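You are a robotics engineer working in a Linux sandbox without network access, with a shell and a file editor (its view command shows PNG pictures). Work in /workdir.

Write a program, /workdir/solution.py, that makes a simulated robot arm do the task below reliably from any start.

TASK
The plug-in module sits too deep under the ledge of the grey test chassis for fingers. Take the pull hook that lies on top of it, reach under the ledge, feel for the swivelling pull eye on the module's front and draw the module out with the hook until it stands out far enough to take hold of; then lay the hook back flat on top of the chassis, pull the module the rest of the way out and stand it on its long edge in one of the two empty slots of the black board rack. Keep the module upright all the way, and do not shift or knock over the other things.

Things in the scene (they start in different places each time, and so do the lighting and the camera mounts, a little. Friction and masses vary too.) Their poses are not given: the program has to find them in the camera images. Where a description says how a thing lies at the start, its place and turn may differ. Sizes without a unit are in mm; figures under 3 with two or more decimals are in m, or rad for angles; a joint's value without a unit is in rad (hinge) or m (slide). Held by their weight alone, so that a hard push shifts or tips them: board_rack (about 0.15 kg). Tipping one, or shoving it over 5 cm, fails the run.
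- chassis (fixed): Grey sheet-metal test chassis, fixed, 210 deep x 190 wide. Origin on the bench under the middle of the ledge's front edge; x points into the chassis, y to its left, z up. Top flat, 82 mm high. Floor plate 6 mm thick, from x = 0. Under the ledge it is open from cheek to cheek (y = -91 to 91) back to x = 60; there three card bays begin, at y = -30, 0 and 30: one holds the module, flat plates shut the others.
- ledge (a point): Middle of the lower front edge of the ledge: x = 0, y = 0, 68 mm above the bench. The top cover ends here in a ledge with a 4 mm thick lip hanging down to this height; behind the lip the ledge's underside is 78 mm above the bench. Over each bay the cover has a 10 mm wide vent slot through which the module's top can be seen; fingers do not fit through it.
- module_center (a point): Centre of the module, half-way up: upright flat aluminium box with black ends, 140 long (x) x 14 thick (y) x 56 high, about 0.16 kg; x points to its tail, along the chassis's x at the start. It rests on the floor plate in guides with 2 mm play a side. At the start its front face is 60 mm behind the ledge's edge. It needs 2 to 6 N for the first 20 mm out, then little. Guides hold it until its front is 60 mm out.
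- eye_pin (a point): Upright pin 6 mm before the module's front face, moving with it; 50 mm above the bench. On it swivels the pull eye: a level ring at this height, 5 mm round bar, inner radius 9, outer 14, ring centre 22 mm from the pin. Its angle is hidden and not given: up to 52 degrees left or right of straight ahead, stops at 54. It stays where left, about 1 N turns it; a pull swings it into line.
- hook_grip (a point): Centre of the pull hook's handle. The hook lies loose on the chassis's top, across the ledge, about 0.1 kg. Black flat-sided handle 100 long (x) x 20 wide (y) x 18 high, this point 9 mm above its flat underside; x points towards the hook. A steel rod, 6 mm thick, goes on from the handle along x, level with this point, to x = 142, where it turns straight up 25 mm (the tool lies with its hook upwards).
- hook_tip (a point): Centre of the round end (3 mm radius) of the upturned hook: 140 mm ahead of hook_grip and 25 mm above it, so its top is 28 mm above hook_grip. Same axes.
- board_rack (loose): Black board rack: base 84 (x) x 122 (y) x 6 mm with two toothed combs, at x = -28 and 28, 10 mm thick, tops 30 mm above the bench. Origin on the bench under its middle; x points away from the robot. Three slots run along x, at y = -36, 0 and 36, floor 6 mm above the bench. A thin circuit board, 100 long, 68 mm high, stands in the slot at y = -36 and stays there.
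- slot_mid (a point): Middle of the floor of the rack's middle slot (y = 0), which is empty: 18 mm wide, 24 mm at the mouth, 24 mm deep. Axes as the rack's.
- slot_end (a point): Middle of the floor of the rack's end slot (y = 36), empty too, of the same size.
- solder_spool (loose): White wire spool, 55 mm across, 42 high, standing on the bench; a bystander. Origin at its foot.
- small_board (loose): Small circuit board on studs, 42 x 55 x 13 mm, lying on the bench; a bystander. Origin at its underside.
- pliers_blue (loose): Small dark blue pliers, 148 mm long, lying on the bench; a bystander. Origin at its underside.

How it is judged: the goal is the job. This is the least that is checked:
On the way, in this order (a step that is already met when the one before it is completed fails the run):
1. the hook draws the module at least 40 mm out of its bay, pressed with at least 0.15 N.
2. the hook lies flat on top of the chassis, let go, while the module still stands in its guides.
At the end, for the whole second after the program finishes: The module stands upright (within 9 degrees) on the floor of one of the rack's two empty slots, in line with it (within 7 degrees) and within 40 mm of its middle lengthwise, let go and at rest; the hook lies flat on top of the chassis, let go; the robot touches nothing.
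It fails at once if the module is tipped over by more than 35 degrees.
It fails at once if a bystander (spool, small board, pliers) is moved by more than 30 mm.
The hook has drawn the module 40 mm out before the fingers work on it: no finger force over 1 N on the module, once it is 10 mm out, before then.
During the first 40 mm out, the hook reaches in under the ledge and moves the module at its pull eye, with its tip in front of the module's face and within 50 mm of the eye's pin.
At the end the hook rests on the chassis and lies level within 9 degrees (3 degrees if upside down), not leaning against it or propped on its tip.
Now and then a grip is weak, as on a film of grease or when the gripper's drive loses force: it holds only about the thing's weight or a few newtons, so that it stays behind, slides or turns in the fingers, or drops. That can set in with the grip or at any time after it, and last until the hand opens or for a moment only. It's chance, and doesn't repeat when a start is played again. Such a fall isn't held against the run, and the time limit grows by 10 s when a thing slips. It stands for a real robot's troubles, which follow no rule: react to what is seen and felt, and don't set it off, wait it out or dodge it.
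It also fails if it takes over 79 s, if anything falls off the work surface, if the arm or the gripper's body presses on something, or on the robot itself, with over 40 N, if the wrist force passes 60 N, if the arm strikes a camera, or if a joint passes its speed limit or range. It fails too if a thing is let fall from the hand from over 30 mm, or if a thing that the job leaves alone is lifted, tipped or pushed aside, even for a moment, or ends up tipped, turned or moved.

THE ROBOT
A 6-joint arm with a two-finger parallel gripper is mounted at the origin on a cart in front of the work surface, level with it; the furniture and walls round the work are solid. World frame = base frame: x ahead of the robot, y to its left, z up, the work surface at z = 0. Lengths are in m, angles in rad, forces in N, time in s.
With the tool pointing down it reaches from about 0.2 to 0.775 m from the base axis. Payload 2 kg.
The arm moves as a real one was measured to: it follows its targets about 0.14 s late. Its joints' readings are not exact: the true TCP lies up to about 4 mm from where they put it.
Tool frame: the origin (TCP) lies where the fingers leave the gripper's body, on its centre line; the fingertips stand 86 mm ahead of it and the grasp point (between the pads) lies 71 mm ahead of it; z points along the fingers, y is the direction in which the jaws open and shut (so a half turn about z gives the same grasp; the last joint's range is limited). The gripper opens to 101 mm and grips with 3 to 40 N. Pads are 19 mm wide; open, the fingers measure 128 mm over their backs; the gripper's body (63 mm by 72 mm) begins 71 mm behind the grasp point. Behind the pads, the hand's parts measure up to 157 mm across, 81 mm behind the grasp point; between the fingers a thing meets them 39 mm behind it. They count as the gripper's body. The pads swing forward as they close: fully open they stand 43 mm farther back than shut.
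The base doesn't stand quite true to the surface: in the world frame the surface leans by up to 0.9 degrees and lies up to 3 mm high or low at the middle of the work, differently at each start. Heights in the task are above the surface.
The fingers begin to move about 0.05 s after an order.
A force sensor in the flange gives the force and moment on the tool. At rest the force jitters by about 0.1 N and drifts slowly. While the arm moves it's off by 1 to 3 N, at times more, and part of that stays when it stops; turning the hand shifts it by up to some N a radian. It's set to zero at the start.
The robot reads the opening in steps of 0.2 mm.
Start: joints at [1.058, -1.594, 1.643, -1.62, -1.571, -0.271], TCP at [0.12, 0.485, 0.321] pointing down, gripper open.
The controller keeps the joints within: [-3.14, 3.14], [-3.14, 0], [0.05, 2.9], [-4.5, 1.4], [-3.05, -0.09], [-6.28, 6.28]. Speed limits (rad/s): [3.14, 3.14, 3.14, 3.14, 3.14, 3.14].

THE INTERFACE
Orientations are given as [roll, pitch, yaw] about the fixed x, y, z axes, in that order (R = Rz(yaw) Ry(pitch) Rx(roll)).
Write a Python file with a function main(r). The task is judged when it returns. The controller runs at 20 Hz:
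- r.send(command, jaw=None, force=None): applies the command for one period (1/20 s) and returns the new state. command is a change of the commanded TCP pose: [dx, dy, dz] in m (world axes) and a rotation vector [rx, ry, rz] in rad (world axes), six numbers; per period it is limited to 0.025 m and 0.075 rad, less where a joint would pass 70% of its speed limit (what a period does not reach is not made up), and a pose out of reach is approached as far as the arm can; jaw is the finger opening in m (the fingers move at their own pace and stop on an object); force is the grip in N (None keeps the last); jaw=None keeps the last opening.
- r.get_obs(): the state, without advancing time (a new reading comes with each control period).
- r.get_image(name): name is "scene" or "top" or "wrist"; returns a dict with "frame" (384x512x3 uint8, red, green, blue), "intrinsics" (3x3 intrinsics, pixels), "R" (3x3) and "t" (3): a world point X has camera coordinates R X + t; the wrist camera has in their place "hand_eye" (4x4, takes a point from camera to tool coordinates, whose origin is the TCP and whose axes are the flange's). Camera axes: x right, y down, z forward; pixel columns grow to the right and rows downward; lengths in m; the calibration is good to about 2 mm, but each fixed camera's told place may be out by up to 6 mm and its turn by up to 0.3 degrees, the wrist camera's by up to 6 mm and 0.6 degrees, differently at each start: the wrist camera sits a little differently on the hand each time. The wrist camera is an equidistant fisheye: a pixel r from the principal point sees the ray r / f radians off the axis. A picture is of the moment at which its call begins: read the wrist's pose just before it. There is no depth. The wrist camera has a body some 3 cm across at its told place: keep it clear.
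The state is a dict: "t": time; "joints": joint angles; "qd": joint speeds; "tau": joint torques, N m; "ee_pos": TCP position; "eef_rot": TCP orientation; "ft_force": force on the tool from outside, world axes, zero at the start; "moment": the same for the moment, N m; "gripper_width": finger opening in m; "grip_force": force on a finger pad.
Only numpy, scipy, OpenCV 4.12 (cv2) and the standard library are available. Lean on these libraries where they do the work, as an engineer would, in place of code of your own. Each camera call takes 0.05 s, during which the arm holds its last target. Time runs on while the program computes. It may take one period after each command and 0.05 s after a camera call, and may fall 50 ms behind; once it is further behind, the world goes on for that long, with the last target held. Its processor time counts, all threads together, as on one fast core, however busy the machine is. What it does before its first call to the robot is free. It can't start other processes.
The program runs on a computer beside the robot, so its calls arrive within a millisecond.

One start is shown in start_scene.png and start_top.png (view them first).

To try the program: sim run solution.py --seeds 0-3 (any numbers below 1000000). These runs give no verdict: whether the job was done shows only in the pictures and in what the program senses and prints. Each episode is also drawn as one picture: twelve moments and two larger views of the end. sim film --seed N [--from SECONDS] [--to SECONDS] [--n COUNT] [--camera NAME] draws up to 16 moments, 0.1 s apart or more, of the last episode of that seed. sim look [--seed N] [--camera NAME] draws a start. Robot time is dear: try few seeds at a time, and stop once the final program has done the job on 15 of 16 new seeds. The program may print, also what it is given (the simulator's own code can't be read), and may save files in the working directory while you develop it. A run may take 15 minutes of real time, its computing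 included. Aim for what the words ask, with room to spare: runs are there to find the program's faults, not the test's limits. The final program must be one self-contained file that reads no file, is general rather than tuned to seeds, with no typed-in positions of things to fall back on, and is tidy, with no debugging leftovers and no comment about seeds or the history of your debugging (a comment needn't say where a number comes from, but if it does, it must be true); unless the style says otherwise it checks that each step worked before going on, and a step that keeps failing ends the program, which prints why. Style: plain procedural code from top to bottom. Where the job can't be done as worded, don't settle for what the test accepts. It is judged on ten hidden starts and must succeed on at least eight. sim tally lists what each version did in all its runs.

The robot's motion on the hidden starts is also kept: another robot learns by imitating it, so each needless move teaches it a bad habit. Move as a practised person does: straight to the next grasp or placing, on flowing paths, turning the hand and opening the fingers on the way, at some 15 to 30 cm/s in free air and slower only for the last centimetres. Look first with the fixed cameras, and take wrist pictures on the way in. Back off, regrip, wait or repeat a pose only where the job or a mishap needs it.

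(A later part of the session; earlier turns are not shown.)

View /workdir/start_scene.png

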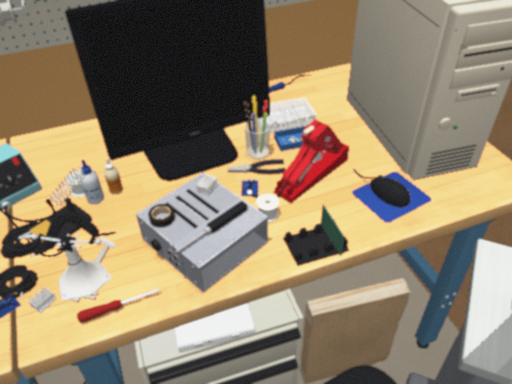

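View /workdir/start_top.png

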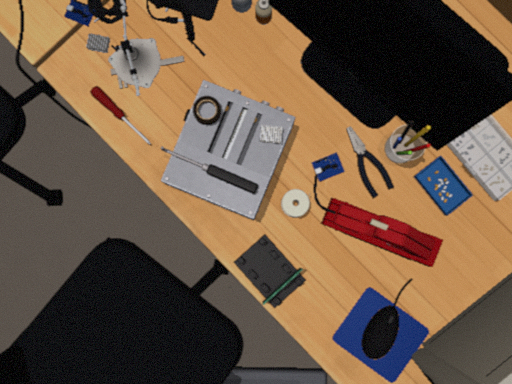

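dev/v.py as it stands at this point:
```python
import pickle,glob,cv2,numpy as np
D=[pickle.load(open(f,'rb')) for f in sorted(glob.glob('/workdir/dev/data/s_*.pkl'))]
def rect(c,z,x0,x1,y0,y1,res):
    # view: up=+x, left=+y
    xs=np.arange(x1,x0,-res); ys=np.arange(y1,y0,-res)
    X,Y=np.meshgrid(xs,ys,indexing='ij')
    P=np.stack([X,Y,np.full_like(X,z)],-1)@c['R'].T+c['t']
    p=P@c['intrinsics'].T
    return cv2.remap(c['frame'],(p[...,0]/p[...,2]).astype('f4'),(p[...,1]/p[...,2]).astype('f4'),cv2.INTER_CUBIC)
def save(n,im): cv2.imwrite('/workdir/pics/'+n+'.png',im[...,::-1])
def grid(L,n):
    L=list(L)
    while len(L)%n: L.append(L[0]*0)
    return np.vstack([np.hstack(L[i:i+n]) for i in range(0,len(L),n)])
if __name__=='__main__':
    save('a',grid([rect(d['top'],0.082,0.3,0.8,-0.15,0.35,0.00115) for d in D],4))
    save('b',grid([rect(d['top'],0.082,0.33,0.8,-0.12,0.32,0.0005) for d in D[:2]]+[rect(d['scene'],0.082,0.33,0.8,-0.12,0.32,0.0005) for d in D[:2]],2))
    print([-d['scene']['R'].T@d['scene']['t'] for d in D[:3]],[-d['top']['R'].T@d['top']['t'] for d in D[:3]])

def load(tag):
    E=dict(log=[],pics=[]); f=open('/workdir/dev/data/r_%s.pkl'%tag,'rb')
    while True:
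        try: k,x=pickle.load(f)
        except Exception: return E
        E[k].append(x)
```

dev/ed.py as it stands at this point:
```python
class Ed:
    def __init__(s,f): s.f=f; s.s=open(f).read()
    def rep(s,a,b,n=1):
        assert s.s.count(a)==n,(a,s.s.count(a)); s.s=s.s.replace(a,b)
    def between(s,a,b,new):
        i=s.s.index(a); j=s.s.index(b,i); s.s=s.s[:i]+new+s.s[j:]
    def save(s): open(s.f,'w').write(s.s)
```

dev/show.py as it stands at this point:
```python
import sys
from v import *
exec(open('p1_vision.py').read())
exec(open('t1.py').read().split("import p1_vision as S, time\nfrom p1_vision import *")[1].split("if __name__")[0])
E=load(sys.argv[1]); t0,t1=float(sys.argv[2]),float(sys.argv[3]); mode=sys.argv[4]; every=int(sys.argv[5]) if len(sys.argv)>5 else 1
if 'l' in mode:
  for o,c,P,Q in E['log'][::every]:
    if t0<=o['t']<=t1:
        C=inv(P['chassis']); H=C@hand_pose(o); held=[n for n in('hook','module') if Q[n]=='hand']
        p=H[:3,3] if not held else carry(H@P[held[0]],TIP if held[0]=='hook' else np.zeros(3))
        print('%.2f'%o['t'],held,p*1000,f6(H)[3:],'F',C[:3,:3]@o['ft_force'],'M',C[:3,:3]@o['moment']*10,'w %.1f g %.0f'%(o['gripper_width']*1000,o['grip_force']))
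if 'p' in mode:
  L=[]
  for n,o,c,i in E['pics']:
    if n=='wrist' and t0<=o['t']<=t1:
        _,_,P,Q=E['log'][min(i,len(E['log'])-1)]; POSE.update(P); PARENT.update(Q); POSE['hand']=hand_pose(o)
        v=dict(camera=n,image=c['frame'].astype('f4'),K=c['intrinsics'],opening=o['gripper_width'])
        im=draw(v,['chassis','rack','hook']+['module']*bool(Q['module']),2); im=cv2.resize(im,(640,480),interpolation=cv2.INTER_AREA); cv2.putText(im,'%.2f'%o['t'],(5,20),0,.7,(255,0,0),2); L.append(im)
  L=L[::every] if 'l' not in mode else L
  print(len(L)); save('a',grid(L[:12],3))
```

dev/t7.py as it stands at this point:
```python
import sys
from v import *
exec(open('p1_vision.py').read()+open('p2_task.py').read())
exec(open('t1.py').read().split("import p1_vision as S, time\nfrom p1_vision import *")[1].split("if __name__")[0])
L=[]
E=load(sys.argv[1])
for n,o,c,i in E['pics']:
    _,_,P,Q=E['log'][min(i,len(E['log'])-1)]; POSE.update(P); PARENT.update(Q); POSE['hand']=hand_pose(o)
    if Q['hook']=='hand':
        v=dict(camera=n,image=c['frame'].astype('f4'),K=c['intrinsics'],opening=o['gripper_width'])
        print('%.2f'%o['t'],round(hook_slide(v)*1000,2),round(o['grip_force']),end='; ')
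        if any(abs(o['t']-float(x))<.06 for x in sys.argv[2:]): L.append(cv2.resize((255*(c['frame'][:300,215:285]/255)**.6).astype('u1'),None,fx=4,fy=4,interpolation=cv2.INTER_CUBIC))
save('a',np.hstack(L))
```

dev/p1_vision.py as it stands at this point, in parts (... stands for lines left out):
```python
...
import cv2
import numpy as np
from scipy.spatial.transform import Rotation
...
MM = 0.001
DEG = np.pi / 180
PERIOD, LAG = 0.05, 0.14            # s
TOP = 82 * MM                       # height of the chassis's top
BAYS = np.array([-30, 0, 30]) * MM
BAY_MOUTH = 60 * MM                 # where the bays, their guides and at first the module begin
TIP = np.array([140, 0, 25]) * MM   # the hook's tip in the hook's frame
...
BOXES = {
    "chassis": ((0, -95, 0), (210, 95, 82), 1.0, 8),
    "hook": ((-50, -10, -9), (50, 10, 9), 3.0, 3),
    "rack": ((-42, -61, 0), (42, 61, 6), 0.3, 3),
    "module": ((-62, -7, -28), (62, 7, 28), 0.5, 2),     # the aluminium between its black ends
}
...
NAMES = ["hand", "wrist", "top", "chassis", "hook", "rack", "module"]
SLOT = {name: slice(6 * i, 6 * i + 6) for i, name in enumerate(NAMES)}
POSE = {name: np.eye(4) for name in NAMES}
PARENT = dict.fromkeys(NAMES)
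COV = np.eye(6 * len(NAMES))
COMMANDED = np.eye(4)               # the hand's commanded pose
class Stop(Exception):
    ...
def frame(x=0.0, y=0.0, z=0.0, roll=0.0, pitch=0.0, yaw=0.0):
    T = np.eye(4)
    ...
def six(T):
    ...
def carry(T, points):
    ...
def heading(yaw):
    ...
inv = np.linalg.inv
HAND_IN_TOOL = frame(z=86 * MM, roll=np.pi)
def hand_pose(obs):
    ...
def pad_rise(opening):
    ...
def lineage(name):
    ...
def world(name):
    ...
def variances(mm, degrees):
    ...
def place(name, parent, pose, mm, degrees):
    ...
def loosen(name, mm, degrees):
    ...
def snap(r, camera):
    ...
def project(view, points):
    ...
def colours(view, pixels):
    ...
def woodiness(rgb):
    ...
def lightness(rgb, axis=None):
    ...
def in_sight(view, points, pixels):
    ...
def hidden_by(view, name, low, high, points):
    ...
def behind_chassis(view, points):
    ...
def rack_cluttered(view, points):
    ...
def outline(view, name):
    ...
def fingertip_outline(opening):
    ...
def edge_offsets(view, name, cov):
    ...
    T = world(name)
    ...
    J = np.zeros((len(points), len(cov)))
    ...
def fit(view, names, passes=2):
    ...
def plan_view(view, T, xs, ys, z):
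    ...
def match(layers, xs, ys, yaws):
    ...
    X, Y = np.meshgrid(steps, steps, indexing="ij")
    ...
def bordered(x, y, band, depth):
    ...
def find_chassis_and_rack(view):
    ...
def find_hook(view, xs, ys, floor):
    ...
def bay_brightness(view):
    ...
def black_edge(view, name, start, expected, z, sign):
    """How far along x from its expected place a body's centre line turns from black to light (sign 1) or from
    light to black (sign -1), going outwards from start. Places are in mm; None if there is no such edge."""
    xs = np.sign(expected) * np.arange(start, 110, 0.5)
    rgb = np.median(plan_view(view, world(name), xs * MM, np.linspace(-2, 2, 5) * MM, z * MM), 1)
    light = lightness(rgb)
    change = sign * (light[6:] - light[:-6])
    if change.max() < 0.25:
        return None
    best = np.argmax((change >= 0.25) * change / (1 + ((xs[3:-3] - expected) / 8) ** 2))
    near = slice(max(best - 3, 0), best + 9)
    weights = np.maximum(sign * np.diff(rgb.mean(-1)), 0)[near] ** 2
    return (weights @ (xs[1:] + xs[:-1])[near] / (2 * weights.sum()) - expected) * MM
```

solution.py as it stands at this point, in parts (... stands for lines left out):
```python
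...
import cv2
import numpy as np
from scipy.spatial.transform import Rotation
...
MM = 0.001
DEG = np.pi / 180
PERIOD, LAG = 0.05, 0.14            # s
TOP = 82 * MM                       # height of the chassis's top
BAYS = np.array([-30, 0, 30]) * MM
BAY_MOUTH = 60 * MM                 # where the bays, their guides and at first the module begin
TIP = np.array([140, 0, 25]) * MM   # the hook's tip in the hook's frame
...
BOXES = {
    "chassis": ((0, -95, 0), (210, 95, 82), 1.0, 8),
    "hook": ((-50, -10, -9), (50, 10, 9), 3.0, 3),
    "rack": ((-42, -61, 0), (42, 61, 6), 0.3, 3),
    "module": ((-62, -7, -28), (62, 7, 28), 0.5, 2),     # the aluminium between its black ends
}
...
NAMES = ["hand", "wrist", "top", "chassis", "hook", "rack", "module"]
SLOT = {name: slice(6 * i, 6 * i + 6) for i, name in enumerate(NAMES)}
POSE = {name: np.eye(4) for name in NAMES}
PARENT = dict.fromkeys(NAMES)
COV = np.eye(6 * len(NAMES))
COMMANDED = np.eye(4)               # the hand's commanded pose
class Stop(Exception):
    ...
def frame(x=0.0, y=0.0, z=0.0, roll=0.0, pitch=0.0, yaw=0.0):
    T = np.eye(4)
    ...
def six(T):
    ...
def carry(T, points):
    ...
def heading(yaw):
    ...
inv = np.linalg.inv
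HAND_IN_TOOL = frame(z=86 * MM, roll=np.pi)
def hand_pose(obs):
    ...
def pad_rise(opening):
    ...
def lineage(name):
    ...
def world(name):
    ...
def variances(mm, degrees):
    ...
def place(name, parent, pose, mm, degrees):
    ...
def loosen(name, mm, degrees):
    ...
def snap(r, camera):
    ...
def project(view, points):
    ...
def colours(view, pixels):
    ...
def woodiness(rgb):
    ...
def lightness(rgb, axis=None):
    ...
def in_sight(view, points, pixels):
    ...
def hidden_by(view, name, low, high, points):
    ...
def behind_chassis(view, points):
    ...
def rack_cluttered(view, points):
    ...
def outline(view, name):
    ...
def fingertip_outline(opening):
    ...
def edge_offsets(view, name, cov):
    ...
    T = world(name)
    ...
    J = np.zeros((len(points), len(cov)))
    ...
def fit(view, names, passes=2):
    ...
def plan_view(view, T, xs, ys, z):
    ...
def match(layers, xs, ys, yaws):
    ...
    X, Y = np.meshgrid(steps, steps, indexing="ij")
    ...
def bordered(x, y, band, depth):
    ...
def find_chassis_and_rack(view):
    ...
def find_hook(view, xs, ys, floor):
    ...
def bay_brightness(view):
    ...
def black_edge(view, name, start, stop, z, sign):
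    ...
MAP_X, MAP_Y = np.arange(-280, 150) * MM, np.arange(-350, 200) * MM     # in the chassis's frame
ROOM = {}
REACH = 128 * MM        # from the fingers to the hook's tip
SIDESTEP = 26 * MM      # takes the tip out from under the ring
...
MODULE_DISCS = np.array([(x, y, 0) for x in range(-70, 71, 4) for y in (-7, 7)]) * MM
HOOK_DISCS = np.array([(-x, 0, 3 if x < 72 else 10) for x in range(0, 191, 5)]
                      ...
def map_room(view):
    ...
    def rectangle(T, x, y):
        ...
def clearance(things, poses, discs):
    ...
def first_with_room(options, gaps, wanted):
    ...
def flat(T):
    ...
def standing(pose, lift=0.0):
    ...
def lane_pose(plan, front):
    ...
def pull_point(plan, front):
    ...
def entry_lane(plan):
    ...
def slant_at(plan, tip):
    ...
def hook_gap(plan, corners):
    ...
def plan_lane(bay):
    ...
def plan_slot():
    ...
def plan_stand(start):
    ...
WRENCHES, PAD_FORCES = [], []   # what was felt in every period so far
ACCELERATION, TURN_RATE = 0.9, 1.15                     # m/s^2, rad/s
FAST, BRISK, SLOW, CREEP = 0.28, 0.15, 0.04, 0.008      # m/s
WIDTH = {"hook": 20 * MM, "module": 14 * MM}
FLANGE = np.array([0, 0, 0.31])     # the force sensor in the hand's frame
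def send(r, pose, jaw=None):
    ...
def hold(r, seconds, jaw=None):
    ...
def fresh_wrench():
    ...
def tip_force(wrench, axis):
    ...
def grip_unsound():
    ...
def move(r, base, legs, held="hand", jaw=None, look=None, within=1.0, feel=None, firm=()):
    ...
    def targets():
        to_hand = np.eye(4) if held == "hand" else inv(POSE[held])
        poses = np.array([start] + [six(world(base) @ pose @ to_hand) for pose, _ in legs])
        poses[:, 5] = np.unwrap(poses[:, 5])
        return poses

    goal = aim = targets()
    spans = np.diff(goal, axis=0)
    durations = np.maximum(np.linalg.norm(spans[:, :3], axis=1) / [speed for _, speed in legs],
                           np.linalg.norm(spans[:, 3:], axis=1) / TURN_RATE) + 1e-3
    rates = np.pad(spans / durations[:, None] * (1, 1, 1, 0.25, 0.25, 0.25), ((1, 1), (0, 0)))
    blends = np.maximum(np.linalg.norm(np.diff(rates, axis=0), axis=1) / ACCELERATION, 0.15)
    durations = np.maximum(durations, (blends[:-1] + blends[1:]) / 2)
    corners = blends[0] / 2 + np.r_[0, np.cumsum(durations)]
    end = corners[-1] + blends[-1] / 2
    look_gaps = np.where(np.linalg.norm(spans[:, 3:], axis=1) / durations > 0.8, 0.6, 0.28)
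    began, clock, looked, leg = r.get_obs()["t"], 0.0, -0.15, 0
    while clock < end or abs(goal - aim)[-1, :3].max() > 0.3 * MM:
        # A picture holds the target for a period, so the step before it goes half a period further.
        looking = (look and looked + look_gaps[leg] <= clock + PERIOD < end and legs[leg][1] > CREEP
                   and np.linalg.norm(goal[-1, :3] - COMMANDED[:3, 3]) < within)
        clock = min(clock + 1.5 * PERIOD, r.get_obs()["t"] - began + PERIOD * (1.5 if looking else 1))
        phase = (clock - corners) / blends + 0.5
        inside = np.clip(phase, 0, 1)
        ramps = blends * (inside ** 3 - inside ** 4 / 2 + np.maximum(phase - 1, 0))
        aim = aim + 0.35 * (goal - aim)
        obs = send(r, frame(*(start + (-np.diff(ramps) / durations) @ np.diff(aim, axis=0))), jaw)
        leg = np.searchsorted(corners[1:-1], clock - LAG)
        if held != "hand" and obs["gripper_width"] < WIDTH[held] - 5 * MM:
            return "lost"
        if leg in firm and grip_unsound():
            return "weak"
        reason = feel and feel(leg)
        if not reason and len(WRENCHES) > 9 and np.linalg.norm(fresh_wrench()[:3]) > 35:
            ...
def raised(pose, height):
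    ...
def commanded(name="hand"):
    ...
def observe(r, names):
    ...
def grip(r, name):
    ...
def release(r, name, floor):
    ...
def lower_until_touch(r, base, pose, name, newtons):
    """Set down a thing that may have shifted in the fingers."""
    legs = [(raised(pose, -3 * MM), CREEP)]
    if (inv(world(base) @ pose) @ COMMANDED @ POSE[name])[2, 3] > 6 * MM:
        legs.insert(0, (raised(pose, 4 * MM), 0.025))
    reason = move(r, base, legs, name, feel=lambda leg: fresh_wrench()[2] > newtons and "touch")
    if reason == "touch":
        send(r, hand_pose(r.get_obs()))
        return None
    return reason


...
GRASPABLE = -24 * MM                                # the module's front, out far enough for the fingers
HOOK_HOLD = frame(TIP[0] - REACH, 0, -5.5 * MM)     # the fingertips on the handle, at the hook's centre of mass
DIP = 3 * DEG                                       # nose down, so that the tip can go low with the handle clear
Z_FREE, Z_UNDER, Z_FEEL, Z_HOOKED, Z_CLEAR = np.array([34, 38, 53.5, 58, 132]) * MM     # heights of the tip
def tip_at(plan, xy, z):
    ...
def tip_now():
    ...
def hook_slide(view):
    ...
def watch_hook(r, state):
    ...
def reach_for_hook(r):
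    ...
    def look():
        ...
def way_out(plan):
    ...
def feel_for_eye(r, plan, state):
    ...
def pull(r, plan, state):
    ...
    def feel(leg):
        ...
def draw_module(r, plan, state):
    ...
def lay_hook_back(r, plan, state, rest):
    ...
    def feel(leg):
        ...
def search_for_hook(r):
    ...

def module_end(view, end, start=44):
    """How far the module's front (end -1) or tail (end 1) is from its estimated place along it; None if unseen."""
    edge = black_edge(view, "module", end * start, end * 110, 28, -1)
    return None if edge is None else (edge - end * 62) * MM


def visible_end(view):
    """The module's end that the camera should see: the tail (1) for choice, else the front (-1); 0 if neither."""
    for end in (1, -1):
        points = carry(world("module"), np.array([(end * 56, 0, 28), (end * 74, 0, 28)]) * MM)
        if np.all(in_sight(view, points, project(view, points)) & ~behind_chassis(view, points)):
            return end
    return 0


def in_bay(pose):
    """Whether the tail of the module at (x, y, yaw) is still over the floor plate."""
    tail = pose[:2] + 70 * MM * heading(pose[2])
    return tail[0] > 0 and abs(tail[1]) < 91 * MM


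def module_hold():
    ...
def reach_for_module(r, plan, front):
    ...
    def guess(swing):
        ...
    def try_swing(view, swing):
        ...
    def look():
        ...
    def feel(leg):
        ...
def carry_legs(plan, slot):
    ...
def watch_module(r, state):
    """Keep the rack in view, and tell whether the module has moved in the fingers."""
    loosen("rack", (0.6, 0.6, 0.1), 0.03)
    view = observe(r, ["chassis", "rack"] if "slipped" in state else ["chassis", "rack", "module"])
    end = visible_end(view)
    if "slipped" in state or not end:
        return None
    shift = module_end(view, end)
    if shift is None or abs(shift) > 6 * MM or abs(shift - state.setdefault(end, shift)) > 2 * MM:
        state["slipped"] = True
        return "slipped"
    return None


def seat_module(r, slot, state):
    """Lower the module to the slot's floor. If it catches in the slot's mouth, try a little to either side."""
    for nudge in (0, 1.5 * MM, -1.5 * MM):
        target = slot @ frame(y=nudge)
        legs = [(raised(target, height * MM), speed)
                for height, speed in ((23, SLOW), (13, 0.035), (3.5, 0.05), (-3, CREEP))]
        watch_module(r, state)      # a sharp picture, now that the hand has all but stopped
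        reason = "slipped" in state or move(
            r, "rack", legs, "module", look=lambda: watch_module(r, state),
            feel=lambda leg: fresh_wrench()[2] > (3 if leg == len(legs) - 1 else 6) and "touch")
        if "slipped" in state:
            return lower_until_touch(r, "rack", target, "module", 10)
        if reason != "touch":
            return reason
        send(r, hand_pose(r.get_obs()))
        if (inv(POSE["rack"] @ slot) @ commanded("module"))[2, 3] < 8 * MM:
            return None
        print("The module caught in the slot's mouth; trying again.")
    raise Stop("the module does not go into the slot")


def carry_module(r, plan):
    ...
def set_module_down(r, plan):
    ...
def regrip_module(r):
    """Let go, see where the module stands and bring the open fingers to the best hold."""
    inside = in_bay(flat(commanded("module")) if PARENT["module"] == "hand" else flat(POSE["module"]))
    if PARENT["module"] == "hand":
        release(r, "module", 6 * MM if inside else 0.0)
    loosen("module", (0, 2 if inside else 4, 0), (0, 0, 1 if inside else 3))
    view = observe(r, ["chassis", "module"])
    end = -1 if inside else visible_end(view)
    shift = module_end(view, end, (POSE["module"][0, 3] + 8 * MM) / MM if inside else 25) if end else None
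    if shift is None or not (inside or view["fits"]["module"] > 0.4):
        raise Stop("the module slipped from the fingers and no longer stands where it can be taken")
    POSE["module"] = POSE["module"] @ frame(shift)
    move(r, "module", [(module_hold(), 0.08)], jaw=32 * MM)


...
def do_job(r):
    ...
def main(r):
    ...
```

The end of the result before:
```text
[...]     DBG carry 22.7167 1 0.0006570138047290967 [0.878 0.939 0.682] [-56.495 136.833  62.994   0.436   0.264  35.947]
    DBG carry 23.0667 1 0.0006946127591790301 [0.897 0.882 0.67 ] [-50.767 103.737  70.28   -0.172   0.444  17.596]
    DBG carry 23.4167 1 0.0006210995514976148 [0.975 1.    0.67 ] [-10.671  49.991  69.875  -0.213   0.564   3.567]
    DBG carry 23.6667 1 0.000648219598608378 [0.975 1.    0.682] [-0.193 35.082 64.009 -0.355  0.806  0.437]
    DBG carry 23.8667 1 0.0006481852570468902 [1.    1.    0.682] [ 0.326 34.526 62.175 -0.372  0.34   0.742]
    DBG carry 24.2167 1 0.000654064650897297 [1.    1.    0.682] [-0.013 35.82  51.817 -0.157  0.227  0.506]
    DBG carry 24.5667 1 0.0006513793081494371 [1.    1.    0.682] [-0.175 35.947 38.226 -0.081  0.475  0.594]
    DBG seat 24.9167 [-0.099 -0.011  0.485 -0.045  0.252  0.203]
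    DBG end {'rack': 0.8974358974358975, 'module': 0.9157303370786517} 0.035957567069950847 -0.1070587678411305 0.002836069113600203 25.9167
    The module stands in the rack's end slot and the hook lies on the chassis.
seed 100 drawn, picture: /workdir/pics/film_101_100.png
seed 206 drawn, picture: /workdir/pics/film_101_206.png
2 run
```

```bash
cd /workdir/dev; cat > t13.py <<'E'
from v import *
import sys
exec(open('p1_vision.py').read()+open('p2_task.py').read())
for tag in sys.argv[1:]:
    E=load(tag); out=[]
    for n,o,c,i in E['pics']:
        _,_,P,Q=E['log'][min(i,len(E['log'])-1)]
        if n!='wrist' or Q['module']!='hand': continue
        POSE.update({k:v.copy() for k,v in P.items()}); PARENT.update(Q); POSE['hand']=hand_pose(o)
        v=dict(camera=n,image=c['frame'].astype('f4'),K=c['intrinsics'],opening=o['gripper_width'])
        e=visible_end(v); s=module_end(v,e) if e else None; f=module_end(v,-1,48)
        out.append('%s/%s'%tuple('-' if x is None else '%.1f'%(x*1e3) for x in (s,f)))
    print(tag,' '.join(out[:13]))
E
python3 t13.py 5034 8650 ok206 ok100 22357 50479 49452 46414 6755 4672 30700 9390 42477 24768 4817 40756 36481 48863 39297 41108; python3 show.py 5034 18.5 21.3 l 2 | cut -c1-150
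```

```text
5034 -/0.0 -/-0.1 -/-0.3 -3.4/2.1 -6.6/2.0 0.2/0.1 0.2/-0.0 0.2/-0.1 0.2/-0.1 0.2/-0.0 0.2/-0.0 0.2/-0.0 0.2/-0.0
8650 -/0.1 -/-0.1 -/-0.1 -4.6/-0.5 -8.2/-0.1 -/8.5 0.7/8.5 0.7/8.5 0.6/8.6 0.6/8.7 0.6/8.7 0.7/8.7 0.7/8.8
ok206 -/0.1 -/0.1 -/0.2 -0.1/0.1 -0.1/0.1 -0.1/0.1 -0.0/0.2 -0.0/0.1 -0.0/0.1 -0.0/0.3 -0.0/0.1
ok100 -/0.1 -/0.1 -/-0.0 0.0/-0.1 0.1/-0.1 0.1/-0.1 0.1/-0.2 -0.0/-0.3 0.0/-0.3 -0.0/-0.3 -0.0/-0.4
22357 -/-8.6 -/-9.0 -/-8.9 9.8/-13.4 -/5.9 0.3/6.0 0.3/6.2 0.3/6.2 0.4/6.2 0.4/6.3 0.5/6.3 0.5/6.3 0.5/6.3
50479 -/0.1 -/0.1 -/0.1 -0.1/0.1 -0.1/0.1 -0.1/0.1 -0.1/0.1 -0.1/0.1 -0.1/0.1 -0.1/0.1
49452 -/0.1 -/0.1 -/0.1 -0.1/-0.0 -0.1/-0.0 -0.0/-0.0 -0.0/-0.0 -0.0/-0.0 -0.0/-0.0
46414 -/0.3 -/0.3 -/0.1 -0.0/0.0 -0.0/-0.0 -0.0/-0.0 0.0/-0.0 -0.1/-0.0 -0.0/-0.0 -0.0/-0.0 -0.1/0.0
6755 -/0.3 -/0.2 -/0.0 -0.1/-0.1 -0.0/-0.1 -0.0/-0.2 -0.0/-0.2 -0.0/-0.1 -0.0/-0.1 -0.0/-0.1
4672 0.3/0.3 0.3/0.3 0.3/0.3 0.2/0.2 0.2/0.2 0.1/0.1 0.1/0.1 0.1/0.1 0.1/0.1 0.1/0.1 0.1/0.1 0.1/0.1 0.1/0.1
30700 -/0.3 -/0.3 -/0.3 -/0.2 -/0.2 -/0.2 -/0.2 -/0.1 -/0.2 -/0.2 -/0.2 -/0.2 -/0.2
9390 -/0.3 -/0.3 -/0.3 -/0.2 -/0.2 -/0.2 -/0.2 -/0.2 -/0.1 -/0.1 -/0.1 -/0.1 -/0.1
42477 -/0.3 -/0.4 -/0.3 -/0.3 -/0.3 -/0.2 -/0.1 -/0.0 -/-0.0 -/-0.0 -/-0.0 -/-0.0 -/-0.0
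24768 -/0.1 -/0.2 -/0.2 -/0.1 -/0.0 -/-0.1 -/-0.1 -/-0.2 -/-0.1 -/-0.1 -/-0.1 -/-0.1
4817 -/0.4 -/0.3 -/0.5 -/0.3 -/-0.0 -/0.0 -/0.4 -/0.3 -/0.3 -/0.4 -/0.9 -/0.5 -/0.1
40756 -/0.1 -/0.1 -/-0.0 -0.1/-0.1 -0.1/-0.2 0.0/-0.2 -0.0/-0.2 -0.0/-0.2 0.0/-0.2 0.0/-0.3
36481 -/-0.1 -/-0.1 -/-0.1 -/-0.3 0.3/-0.3 0.2/-0.4 0.2/-0.3 0.1/-0.3 0.1/-0.3 0.1/-0.3 0.0/-0.3
48863 -/0.4 -/0.2 -/0.1 0.0/0.1 0.0/0.1 0.0/0.1 0.0/0.1 0.0/0.1 0.0/0.1 0.0/0.1
39297 -/0.1 -/0.1 -/0.0 0.2/0.0 0.1/0.1 0.1/-0.0 0.1/-0.0 0.1/-0.0 0.0/-0.0 0.0/0.0 -0.0/0.0
41108 -/-0.7 -/-0.9 -/-0.9 -1.9/-0.9 -1.9/-0.8 -1.9/-0.8 -1.9/-0.8 -1.9/-0.8 -1.9/-0.7
18.54 ['module'] [-17.41 -29.96  35.33] [-0.01  0.01 -0.03] F [-5.26  1.08 -0.98] M [ 0.23  0.08 -0.53] w 12.4 g 35
18.64 ['module'] [-32.78 -30.01  35.33] [-0.02  0.01  0.  ] F [-5.77  2.19 -1.43] M [ 0.14  1.42 -0.54] w 12.4 g 35
18.74 ['module'] [-48.15 -30.03  35.34] [-0.02  0.    0.03] F [-4.56  1.55 -1.03] M [ 0.36  0.46 -0.53] w 12.4 g 35
18.89 ['module'] [-68.75 -29.75  36.84] [-0.18  0.12  0.05] F [-5.68  1.06 -1.93] M [ 0.4   1.96 -0.45] w 12.4 g 35
18.99 ['module'] [-77.24 -30.41  41.58] [-0.13  0.07  0.01] F [ -4.99   4.92 -10.41] M [ 2.95 -3.12 -0.1 ] w 13.2 g 8
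19.09 ['module'] [-80.49 -31.23  50.28] [-0.1   0.04 -0.05] F [-6.31  1.84 -2.36] M [ 1.14  1.2  -0.36] w 13.8 g 3
19.24 ['module'] [-81.81 -37.04  63.33] [-0.01 -0.04 -0.16] F [-5.15  3.82 -1.74] M [ 2.95  0.98 -0.32] w 13.8 g 3
19.34 ['module'] [-82.06 -49.92  67.64] [-0.02 -0.04 -0.34] F [-5.55  2.89 -1.4 ] M [ 1.5   1.03 -0.48] w 11.3 g 43
19.44 ['module'] [-82.37 -67.92  69.13] [-0.03 -0.03 -0.61] F [-6.08  3.33 -1.55] M [ 2.03  1.44 -0.53] w 11.3 g 43
19.59 ['module'] [-83.23 -93.28  69.33] [-0.06 -0.04 -1.06] F [-5.54  0.88 -2.15] M [-2.16  1.53 -0.59] w 11.3 g 43
19.69 ['module'] [-82.45 -98.39  69.42] [-0.04 -0.04 -1.12] F [-6.72  2.44 -1.88] M [ 0.01  1.68 -0.48] w 11.3 g 43
19.79 ['module'] [ -80.39 -101.52   68.78] [-0.04 -0.03 -1.13] F [-5.71  1.55 -1.04] M [-0.26  0.93 -0.53] w 11.3 g 43
19.89 ['module'] [ -79.04 -103.16   65.09] [-0.04 -0.02 -1.13] F [-5.63  1.49 -0.51] M [-0.2   0.96 -0.39] w 11.3 g 43
19.99 ['module'] [ -78.37 -103.54   59.43] [-0.03 -0.06 -1.13] F [-7.56  1.7   6.57] M [ 0.03  1.   -0.51] w 11.3 g 44
20.09 ['module'] [ -78.08 -103.59   52.98] [-0.02 -0.09 -1.12] F [-8.3   1.78  4.98] M [ 0.37  0.74 -0.39] w 11.3 g 44
20.19 ['module'] [ -78.21 -103.67   47.  ] [-0.02 -0.07 -1.12] F [-7.69  1.46  4.13] M [ 0.31 -0.14 -0.26] w 11.3 g 43
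20.29 ['module'] [ -78.23 -103.69   44.24] [-0.02 -0.06 -1.12] F [-7.78  2.04  3.97] M [ 0.37  0.45 -0.46] w 11.3 g 43
20.39 ['module'] [ -78.15 -103.65   42.85] [-0.02 -0.08 -1.12] F [-7.16  1.62  4.14] M [ 0.24  0.17 -0.42] w 11.3 g 43
20.49 ['module'] [ -78.12 -103.65   40.88] [-0.02 -0.08 -1.12] F [-7.69  2.14  4.95] M [ 0.22  0.3  -0.53] w 11.3 g 43
20.59 ['module'] [ -78.13 -103.65   38.5 ] [-0.02 -0.08 -1.12] F [-7.37  2.4   4.98] M [ 0.17  0.39 -0.53] w 11.3 g 43
20.69 ['module'] [ -78.12 -103.66   36.04] [-0.02 -0.08 -1.12] F [-9.14  1.23 13.43] M [-0.18  6.16 -0.37] w 11.3 g 45
20.79 ['module'] [ -76.82 -103.12   35.43] [ 0.07 -0.31 -1.11] F [-13.25   1.58  36.27] M [-1.79 19.59 -0.68] w 11.3 g 48
20.89 ['module'] [ -76.35 -103.12   36.06] [ 0.07 -0.39 -1.11] F [-3.35  1.79 10.39] M [  0.41 -11.26  -0.4 ] w 11.3 g 44
20.99 ['module'] [ -77.16 -103.31   35.79] [ 0.04 -0.25 -1.12] F [-6.48  1.98 -0.48] M [ 0.07  0.99 -0.5 ] w 16.4 g 0
21.09 ['module'] [ -77.44 -103.36   35.61] [ 0.03 -0.2  -1.12] F [-5.76  1.85  0.06] M [ 0.27  0.77 -0.44] w 29.0 g 0
21.24 [] [-119.28 -102.92   47.61] [ 0.04 -0.24 -1.12] F [-5.69  1.92  0.17] M [ 0.25  0.82 -0.48] w 31.9 g 0
```

```bash
cd /workdir/dev; cat > t14.py <<'E'
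from v import *
import sys,os
exec(open('p1_vision.py').read()+open('p2_task.py').read())
for f in sorted(glob.glob('data/r_*.pkl')):
    tag=f[7:-4]; E=load(tag); al=[]; bk=[]; pit=[]
    for n,o,c,i in E['pics']:
        _,_,P,Q=E['log'][min(i,len(E['log'])-1)]
        if n!='wrist' or Q['module']!='hand' or P['module'][0,3]<.02: continue
        POSE.update({k:v.copy() for k,v in P.items()}); PARENT.update(Q); POSE['hand']=hand_pose(o)
        v=dict(camera=n,image=c['frame'].astype('f4'),K=c['intrinsics'],opening=o['gripper_width'])
        g=lambda xs:np.median(plan_view(v,world('module'),np.array(xs)*MM,np.linspace(-2,2,5)*MM,.028),1).mean(-1)
        al.append(g(np.arange(-58,-44,1.)).min()); bk.append(g([-65,-66,-67.]).mean())
        if not behind_chassis(v,carry(world('module'),np.array([[.03,0,.028]])))[0]:
            al.append(g(np.arange(-44,20,1.)).min())
            if visible_end(v)==1: bk.append(g([65,66,67.]).mean())
            COV[:]=np.eye(len(COV))*1e-12; loosen('module',(0,.5,0),(0,0,.3)); t=P['module'][:3,3]-(0,0,.008); d=np.r_[np.cross([0,1,0],t),0,1,0]*8*DEG
            COV[SLOT['module'],SLOT['module']]+=np.outer(d,d); fit(v,['module'],4); pit.append(six(POSE['module'])[4]/DEG)
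    if al: print(tag,'alu min %d'%min(al),'black %d-%d'%(min(bk),max(bk)),'x %.0f'%(P['module'][0,3]*1e3),np.round(pit,1)[:10])
E
python3 t14.py
```

```text
22357 alu min 71 black 202-245 x -45 [ 6.2 11.9]
24768 alu min 107 black 40-47 x -84 [ 4.5  1.5  0.4 -0.4 -0.6 -0.7 -0.8]
30700 alu min 111 black 25-29 x -102 [ 1.2  0.8  0.7  0.7 -0.5 -0.4 -0.4 -0.5 -0.6]
36457 alu min 147 black 35-85 x -76 [7.2 6.9]
36481 alu min 152 black 51-85 x -76 [ 4.4  2.4  1.8  1.1 -0.2 -0.2 -0.2 -0. ]
37406 alu min 114 black 30-101 x -103 [ 1.9  1.5  1.3  1.4  1.7  0.3  0.4  0.1 -0.  -0.2]
39297 alu min 138 black 49-83 x -113 [ 2.9  1.8  2.4  1.8  1.9 -0.3 -0.2 -0.2 -0.2]
40756 alu min 150 black 52-115 x -156 [4.3 2.9 3.3 3.1 1.  1.  0.9 0.9]
41108 alu min 137 black 47-62 x -26 [1.7 1.7 2.  2.8 1.1 1.3 1.1]
41210 alu min 151 black 36-76 x -71 [ 2.3  2.3  2.3  2.8 -0.1 -0.1 -0.3 -0.5]
42477 alu min 183 black 41-49 x -72 [6.1 5.2 2.9 2.3 1.3 0.9 0.8 0.6]
46414 alu min 137 black 28-67 x -64 [6.  3.3 3.3 2.9 1.8 0.5 0.5 0.4 0.5]
4672 alu min 167 black 27-33 x -93 [1.3 1.  2.3 0.5 0.  0.  0.  0. ]
4817 alu min 146 black 47-64 x -94 [3.1 2.7 2.5 2.4 1.5 1.2 1.1 0.9]
48863 alu min 140 black 49-64 x -70 [3.6 2.6 2.8 3.  1.1 0.1 0.2 0.1]
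49452 alu min 123 black 41-108 x -169 [2.9 2.4 2.7 1.5 1.5 1.5 1.3]
5034 alu min 127 black 40-140 x -17 [ 4.9 16.3 24.9]
50479 alu min 125 black 34-103 x -110 [ 1.4  0.9  0.7  0.7  0.5  0.7  0.4 -0. ]
6755 alu min 134 black 31-68 x -120 [ 4.5  3.3  3.4  3.4  1.   0.1  0.  -0.1]
8650 alu min 149 black 45-104 x -30 [ 0.1 16.1 20.3]
9390 alu min 127 black 26-33 x -87 [ 1.9  1.5  2.3  2.6  2.5 -0.1 -0.6 -0.7 -0.5]
ok100 alu min 123 black 40-114 x -16 [5.1 2.4 2.  1.5 1.4 1.2 1.1 1.1 1. ]
ok206 alu min 139 black 42-93 x -28 [-0.7  2.   1.7  2.7  0.6  0.9  0.9  0.8  0.3]
```

```bash
cd /workdir/dev; python3 - <<'E'
from ed import Ed
e=Ed('p1_vision.py')
e.rep('''    best = np.argmax((change >= 0.25) * change / (1 + ((xs[3:-3] - expected) / 8) ** 2))
''','''    beyond = abs(xs[3:-3]) - abs(expected)      # what lies beyond may be another part, so it counts for less
    best = np.argmax((change >= 0.25) * change / (1 + (beyond / np.where(beyond > 0, 8, 20)) ** 2))
''')
e.save()
e=Ed('p2_task.py')
e.between('def visible_end','def in_bay','''def visible_ends(view):
    """Which of the module's ends, tail (1) and front (-1), the camera should see."""
    def visible(end):
        points = carry(world("module"), np.array([(end * 56, 0, 28), (68 if end > 0 else -66, 0, 28)]) * MM)
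        return np.all(in_sight(view, points, project(view, points)) & ~behind_chassis(view, points))

    return [end for end in (1, -1) if visible(end)]


''')
e.rep('(68 if end > 0 else -66, 0, 28)','(end * 67, 0, 28)')
e.between('    end = visible_end(view)\n    if "slipped"','def seat_module','''    for end in [] if "slipped" in state else visible_ends(view):
        shift = module_end(view, end)
        print("DBG carry", r.get_obs()["t"], end, shift, np.array(list(view["fits"].values())), six(inv(world("rack")) @ world("module")) * 1000)
        if shift is None or not -2.2 * MM < shift < 4 * MM:     # a tail that droops is seen to draw in a little
            POSE["module"] = POSE["module"] @ frame(max(shift or 0.0, 0.0))
            state["slipped"] = True
            return "slipped"
    return None


def sight_rack(r, slot):
    """Take a sharp picture of the rack from above the slot. If it has been knocked, find it and line up again."""
    loosen("rack", (1.5, 1.5, 0.1), 0.03)
    view = observe(r, ["chassis", "rack"])
    print("DBG sight", view["fits"])
    if view["fits"]["rack"] < 0.6:
        loosen("rack", (8, 8, 0), (0, 0, 12))
        fit(view, ["rack"], 6)
        move(r, "rack", [(raised(slot, 32 * MM), SLOW)], "module")


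''')
e.rep('''        watch_module(r, state)      # a sharp picture, now that the hand has all but stopped
''','''        sight_rack(r, slot)
''')
e.rep('''    end = -1 if inside else visible_end(view)
    shift = module_end(view, end, (POSE["module"][0, 3] + 8 * MM) / MM if inside else 25) if end else None
''','''    ends, start = ([-1], (POSE["module"][0, 3] + 8 * MM) / MM) if inside else (visible_ends(view), 25)
    shift = module_end(view, ends[0], start) if ends else None
''')
e.rep('inside, end, shift','inside, ends, shift')
e.rep('(raised(pose, 4 * MM), 0.025)','(raised(pose, 4 * MM), 0.018)')
e.rep('''if not reason and len(WRENCHES) > 9 and np.linalg.norm(fresh_wrench()[:3]) > 35:''','''if not reason and np.linalg.norm((WRENCHES[-1] - np.median(WRENCHES[-20:], axis=0))[:3]) > 40:''')
e.save()
E
cat > t15.py <<'E'
from v import *
import sys
exec(open('p1_vision.py').read()+open('p2_task.py').read())
np.set_printoptions(precision=1,suppress=True,linewidth=250)
for f in sorted(glob.glob('data/r_*.pkl')):
    tag=f[7:-4]; E=load(tag); S={1:[],-1:[],'h':[],'a':[]}; last=None
    for n,o,c,i in E['pics']:
        _,_,P,Q=E['log'][min(i,len(E['log'])-1)]
        if n!='wrist': continue
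        POSE.update({k:v.copy() for k,v in P.items()}); PARENT.update(Q); POSE['hand']=hand_pose(o)
        v=dict(camera=n,image=c['frame'].astype('f4'),K=c['intrinsics'],opening=o['gripper_width'])
        if Q['hook']=='hand': S['h'].append(hook_slide(v))
        if Q['module']=='hand':
            for e in visible_ends(v): S[e].append(module_end(v,e))
            m=six(inv(world('rack'))@world('module'))
            if abs(m[1]-.036)<.004 and m[2]>.058: last=(v,dict(POSE),dict(PARENT))
        elif Q['module'] and POSE['module'][0,3]>0 and Q['hook']!='hand':
            a=six(inv(world('module'))@POSE['hand'])
            if abs(a[1])<.012 and abs(a[5])<.43: S['a'].append(module_end(v,-1,(POSE['module'][0,3]+.012)/MM))
    out=' '.join('%s:%d[%.1f %.1f]%s'%(k,len(x),min(y)*1e3,max(y)*1e3,'N'*(len(x)-len(y))) for k,x in S.items() for y in [[a for a in x if a is not None] or [9]] if x)
    if last:
        v,P,Q=last
        for d in ((5,-8,-20),(0,6,10),(-4,-5,-8)):
            POSE.update({k:x.copy() for k,x in P.items()}); PARENT.update(Q); COV[:]=np.eye(len(COV))*1e-8
            POSE['rack']=P['rack']@frame(d[0]*MM,d[1]*MM,yaw=d[2]*DEG); loosen('rack',(1.5,1.5,.1),.3); s0=fit(v,['rack'],3)['rack']
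            loosen('rack',(8,8,0),(0,0,12)); s=fit(v,['rack'],6)['rack']; e=flat(inv(P['rack'])@POSE['rack']); out+=' | %.1f %.1f %s'%(s0,s,e*[1e3,1e3,57.3])
    print(tag,out)
E
python3 t15.py
```

```text
14497 h:1[1.4 1.4]
22357 1:9[0.3 9.8] h:26[-0.1 0.2] a:2[0.2 0.3] | 0.1 1.0 [ 0.  0. -0.] | 0.3 1.0 [-0.   0.1  0. ] | 0.3 1.0 [-0.1 -0.  -0. ]
24768 -1:4[0.0 0.2] h:27[-0.1 0.1] a:3[-0.4 0.3] | 0.1 1.0 [0.  0.1 0. ] | 0.2 1.0 [0.  0.1 0. ] | 0.3 1.0 [-0.  0.  0.]
30700 h:23[-0.5 0.0] a:3[-1.4 0.1] | 0.1 1.0 [ 0.1 -0.   0. ] | 0.2 1.0 [0.1 0.  0. ] | 0.4 1.0 [ 0.  -0.1  0. ]
36457 1:9[-2.4 2.3] h:29[-0.1 0.1] a:4[-1.8 2.2] | 0.1 0.9 [ 0.8 -8.1 -0. ] | 0.3 1.0 [0.7 0.4 0.1] | 0.2 1.0 [0.7 0.4 0. ]
36481 1:7[0.0 0.3] h:21[-2.4 0.0] a:3[-6.9 -6.7] | 0.1 1.0 [-0.1 -0.   0. ] | 0.3 1.0 [-0.1  0.1  0.1] | 0.3 1.0 [-0.1 -0.   0. ]
37406 1:10[-0.1 -0.0] h:29[1.5 1.6] a:3[1.4 2.1] | 0.1 1.0 [0. 0. 0.] | 0.3 1.0 [0.  0.1 0.1] | 0.3 1.0 [-0.  -0.   0.1]
39297 1:8[-0.0 0.2] h:30[-0.1 0.8] a:3[0.3 0.5] | 0.1 1.0 [ 0.1 -0.   0.1] | 0.2 1.0 [0.  0.  0.1] | 0.3 1.0 [-0.  -0.1  0.1]
40756 1:7[-0.1 0.0] h:36[-0.3 0.0] a:3[0.2 0.4] | 0.1 1.0 [ 0.   0.1 -0. ] | 0.2 1.0 [ 0.   0.1 -0. ] | 0.3 1.0 [-0.  0. -0.]
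41108 1:6[-1.9 -1.9] h:27[1.3 1.4] a:3[3.9 4.2] | 0.1 1.0 [0.2 1.1 0.3] | 0.3 1.0 [0.2 1.2 0.3] | 0.3 1.0 [0.2 1.1 0.3]
41210 1:8[-0.0 0.2] h:28[1.4 1.5] a:3[1.7 2.4] | 0.1 1.0 [-0.   0.1 -0.1] | 0.2 1.0 [-0.   0.1 -0. ] | 0.3 1.0 [-0.1  0.  -0.1]
42477 h:33[-0.3 0.2] a:3[-1.8 -0.9] | 0.1 1.0 [-0.   0.1 -0.1] | 0.2 1.0 [-0.   0.1 -0.1] | 0.4 1.0 [-0.1  0.  -0.1]
46414 1:8[-0.1 0.0] h:23[0.0 0.2] a:2[0.2 0.3] | 0.1 1.0 [-0.   0.  -0.1] | 0.3 1.0 [-0.   0.1 -0.1] | 0.3 1.0 [-0.1 -0.  -0.1]
4672 -1:13[0.1 0.3] h:32[-0.1 0.1] a:3[-0.1 0.0] | 0.1 1.0 [0. 0. 0.] | 0.2 1.0 [0.  0.1 0.1] | 0.3 1.0 [-0.  -0.   0.1]
4817 h:29[-0.1 0.2] a:4[-0.5 0.5] | 0.1 1.0 [0.  0.1 0. ] | 0.2 1.0 [-0.   0.1  0. ] | 0.3 1.0 [-0.   0.1  0. ]
48863 1:7[0.0 0.0] h:54[-0.1 0.1] a:8[-20.5 0.3] | 0.1 1.0 [0.  0.1 0.1] | 0.3 1.0 [0.  0.1 0.2] | 0.3 1.0 [-0.   0.   0.2]
49452 1:6[-0.1 -0.0] h:23[-0.2 0.0] a:2[0.1 0.2] | 0.1 1.0 [ 0.  0. -0.] | 0.2 1.0 [-0.   0.1  0. ] | 0.3 1.0 [-0. -0. -0.]
5034 1:10[-6.6 0.2] h:23[-0.2 -0.0] a:3[0.0 0.9] | 0.1 1.0 [-0.   0.  -0.2] | 0.2 1.0 [-0.   0.1 -0.2] | 0.4 1.0 [-0.1 -0.  -0.2]
50479 1:7[-0.1 -0.1] h:23[-0.2 0.0] a:3[0.1 0.3] | 0.1 1.0 [-0.   0.1  0. ] | 0.2 1.0 [-0.   0.2  0. ] | 0.4 1.0 [-0.1  0.1  0. ]
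5776 h:1[0.9 0.9]
6755 1:7[-0.1 -0.0] h:23[-0.2 -0.0] a:3[0.0 0.3] | 0.1 1.0 [-0.   0.  -0.1] | 0.3 1.0 [-0.   0.1 -0.1] | 0.3 1.0 [-0.1 -0.  -0.1]
8650 1:10[-8.2 0.7] h:22[-0.2 1.3] a:3[0.4 0.7] | 0.1 1.0 [-0.   0.1 -0.1] | 0.3 1.0 [-0.   0.1 -0. ] | 0.4 1.0 [-0.1  0.  -0.1]
9390 h:33[-0.1 0.1] a:4[-0.3 -0.0] | 0.1 1.0 [-0.   0.1 -0. ] | 0.3 1.0 [-0.   0.1 -0. ] | 0.3 1.0 [-0.1  0.  -0. ]
crash5 h:22[1.3 3.1]
ok1 h:24[2.0 3.3] a:4[-0.7 -0.2]
ok100 1:8[-0.0 0.1] h:23[-0.1 0.0] a:3[0.1 1.0] | 0.1 1.0 [-0.   0.1  0.1] | 0.3 1.0 [-0.   0.2  0.2] | 0.3 1.0 [-0.1  0.1  0.1]
ok206 1:8[-0.1 -0.0] h:22[-0.2 1.2] a:3[0.4 0.8] | 0.1 1.0 [-0.  0. -0.] | 0.2 1.0 [-0.1  0.1 -0. ] | 0.3 1.0 [-0.1 -0.  -0. ]
weak1 h:23[-10.6 50.0]
```

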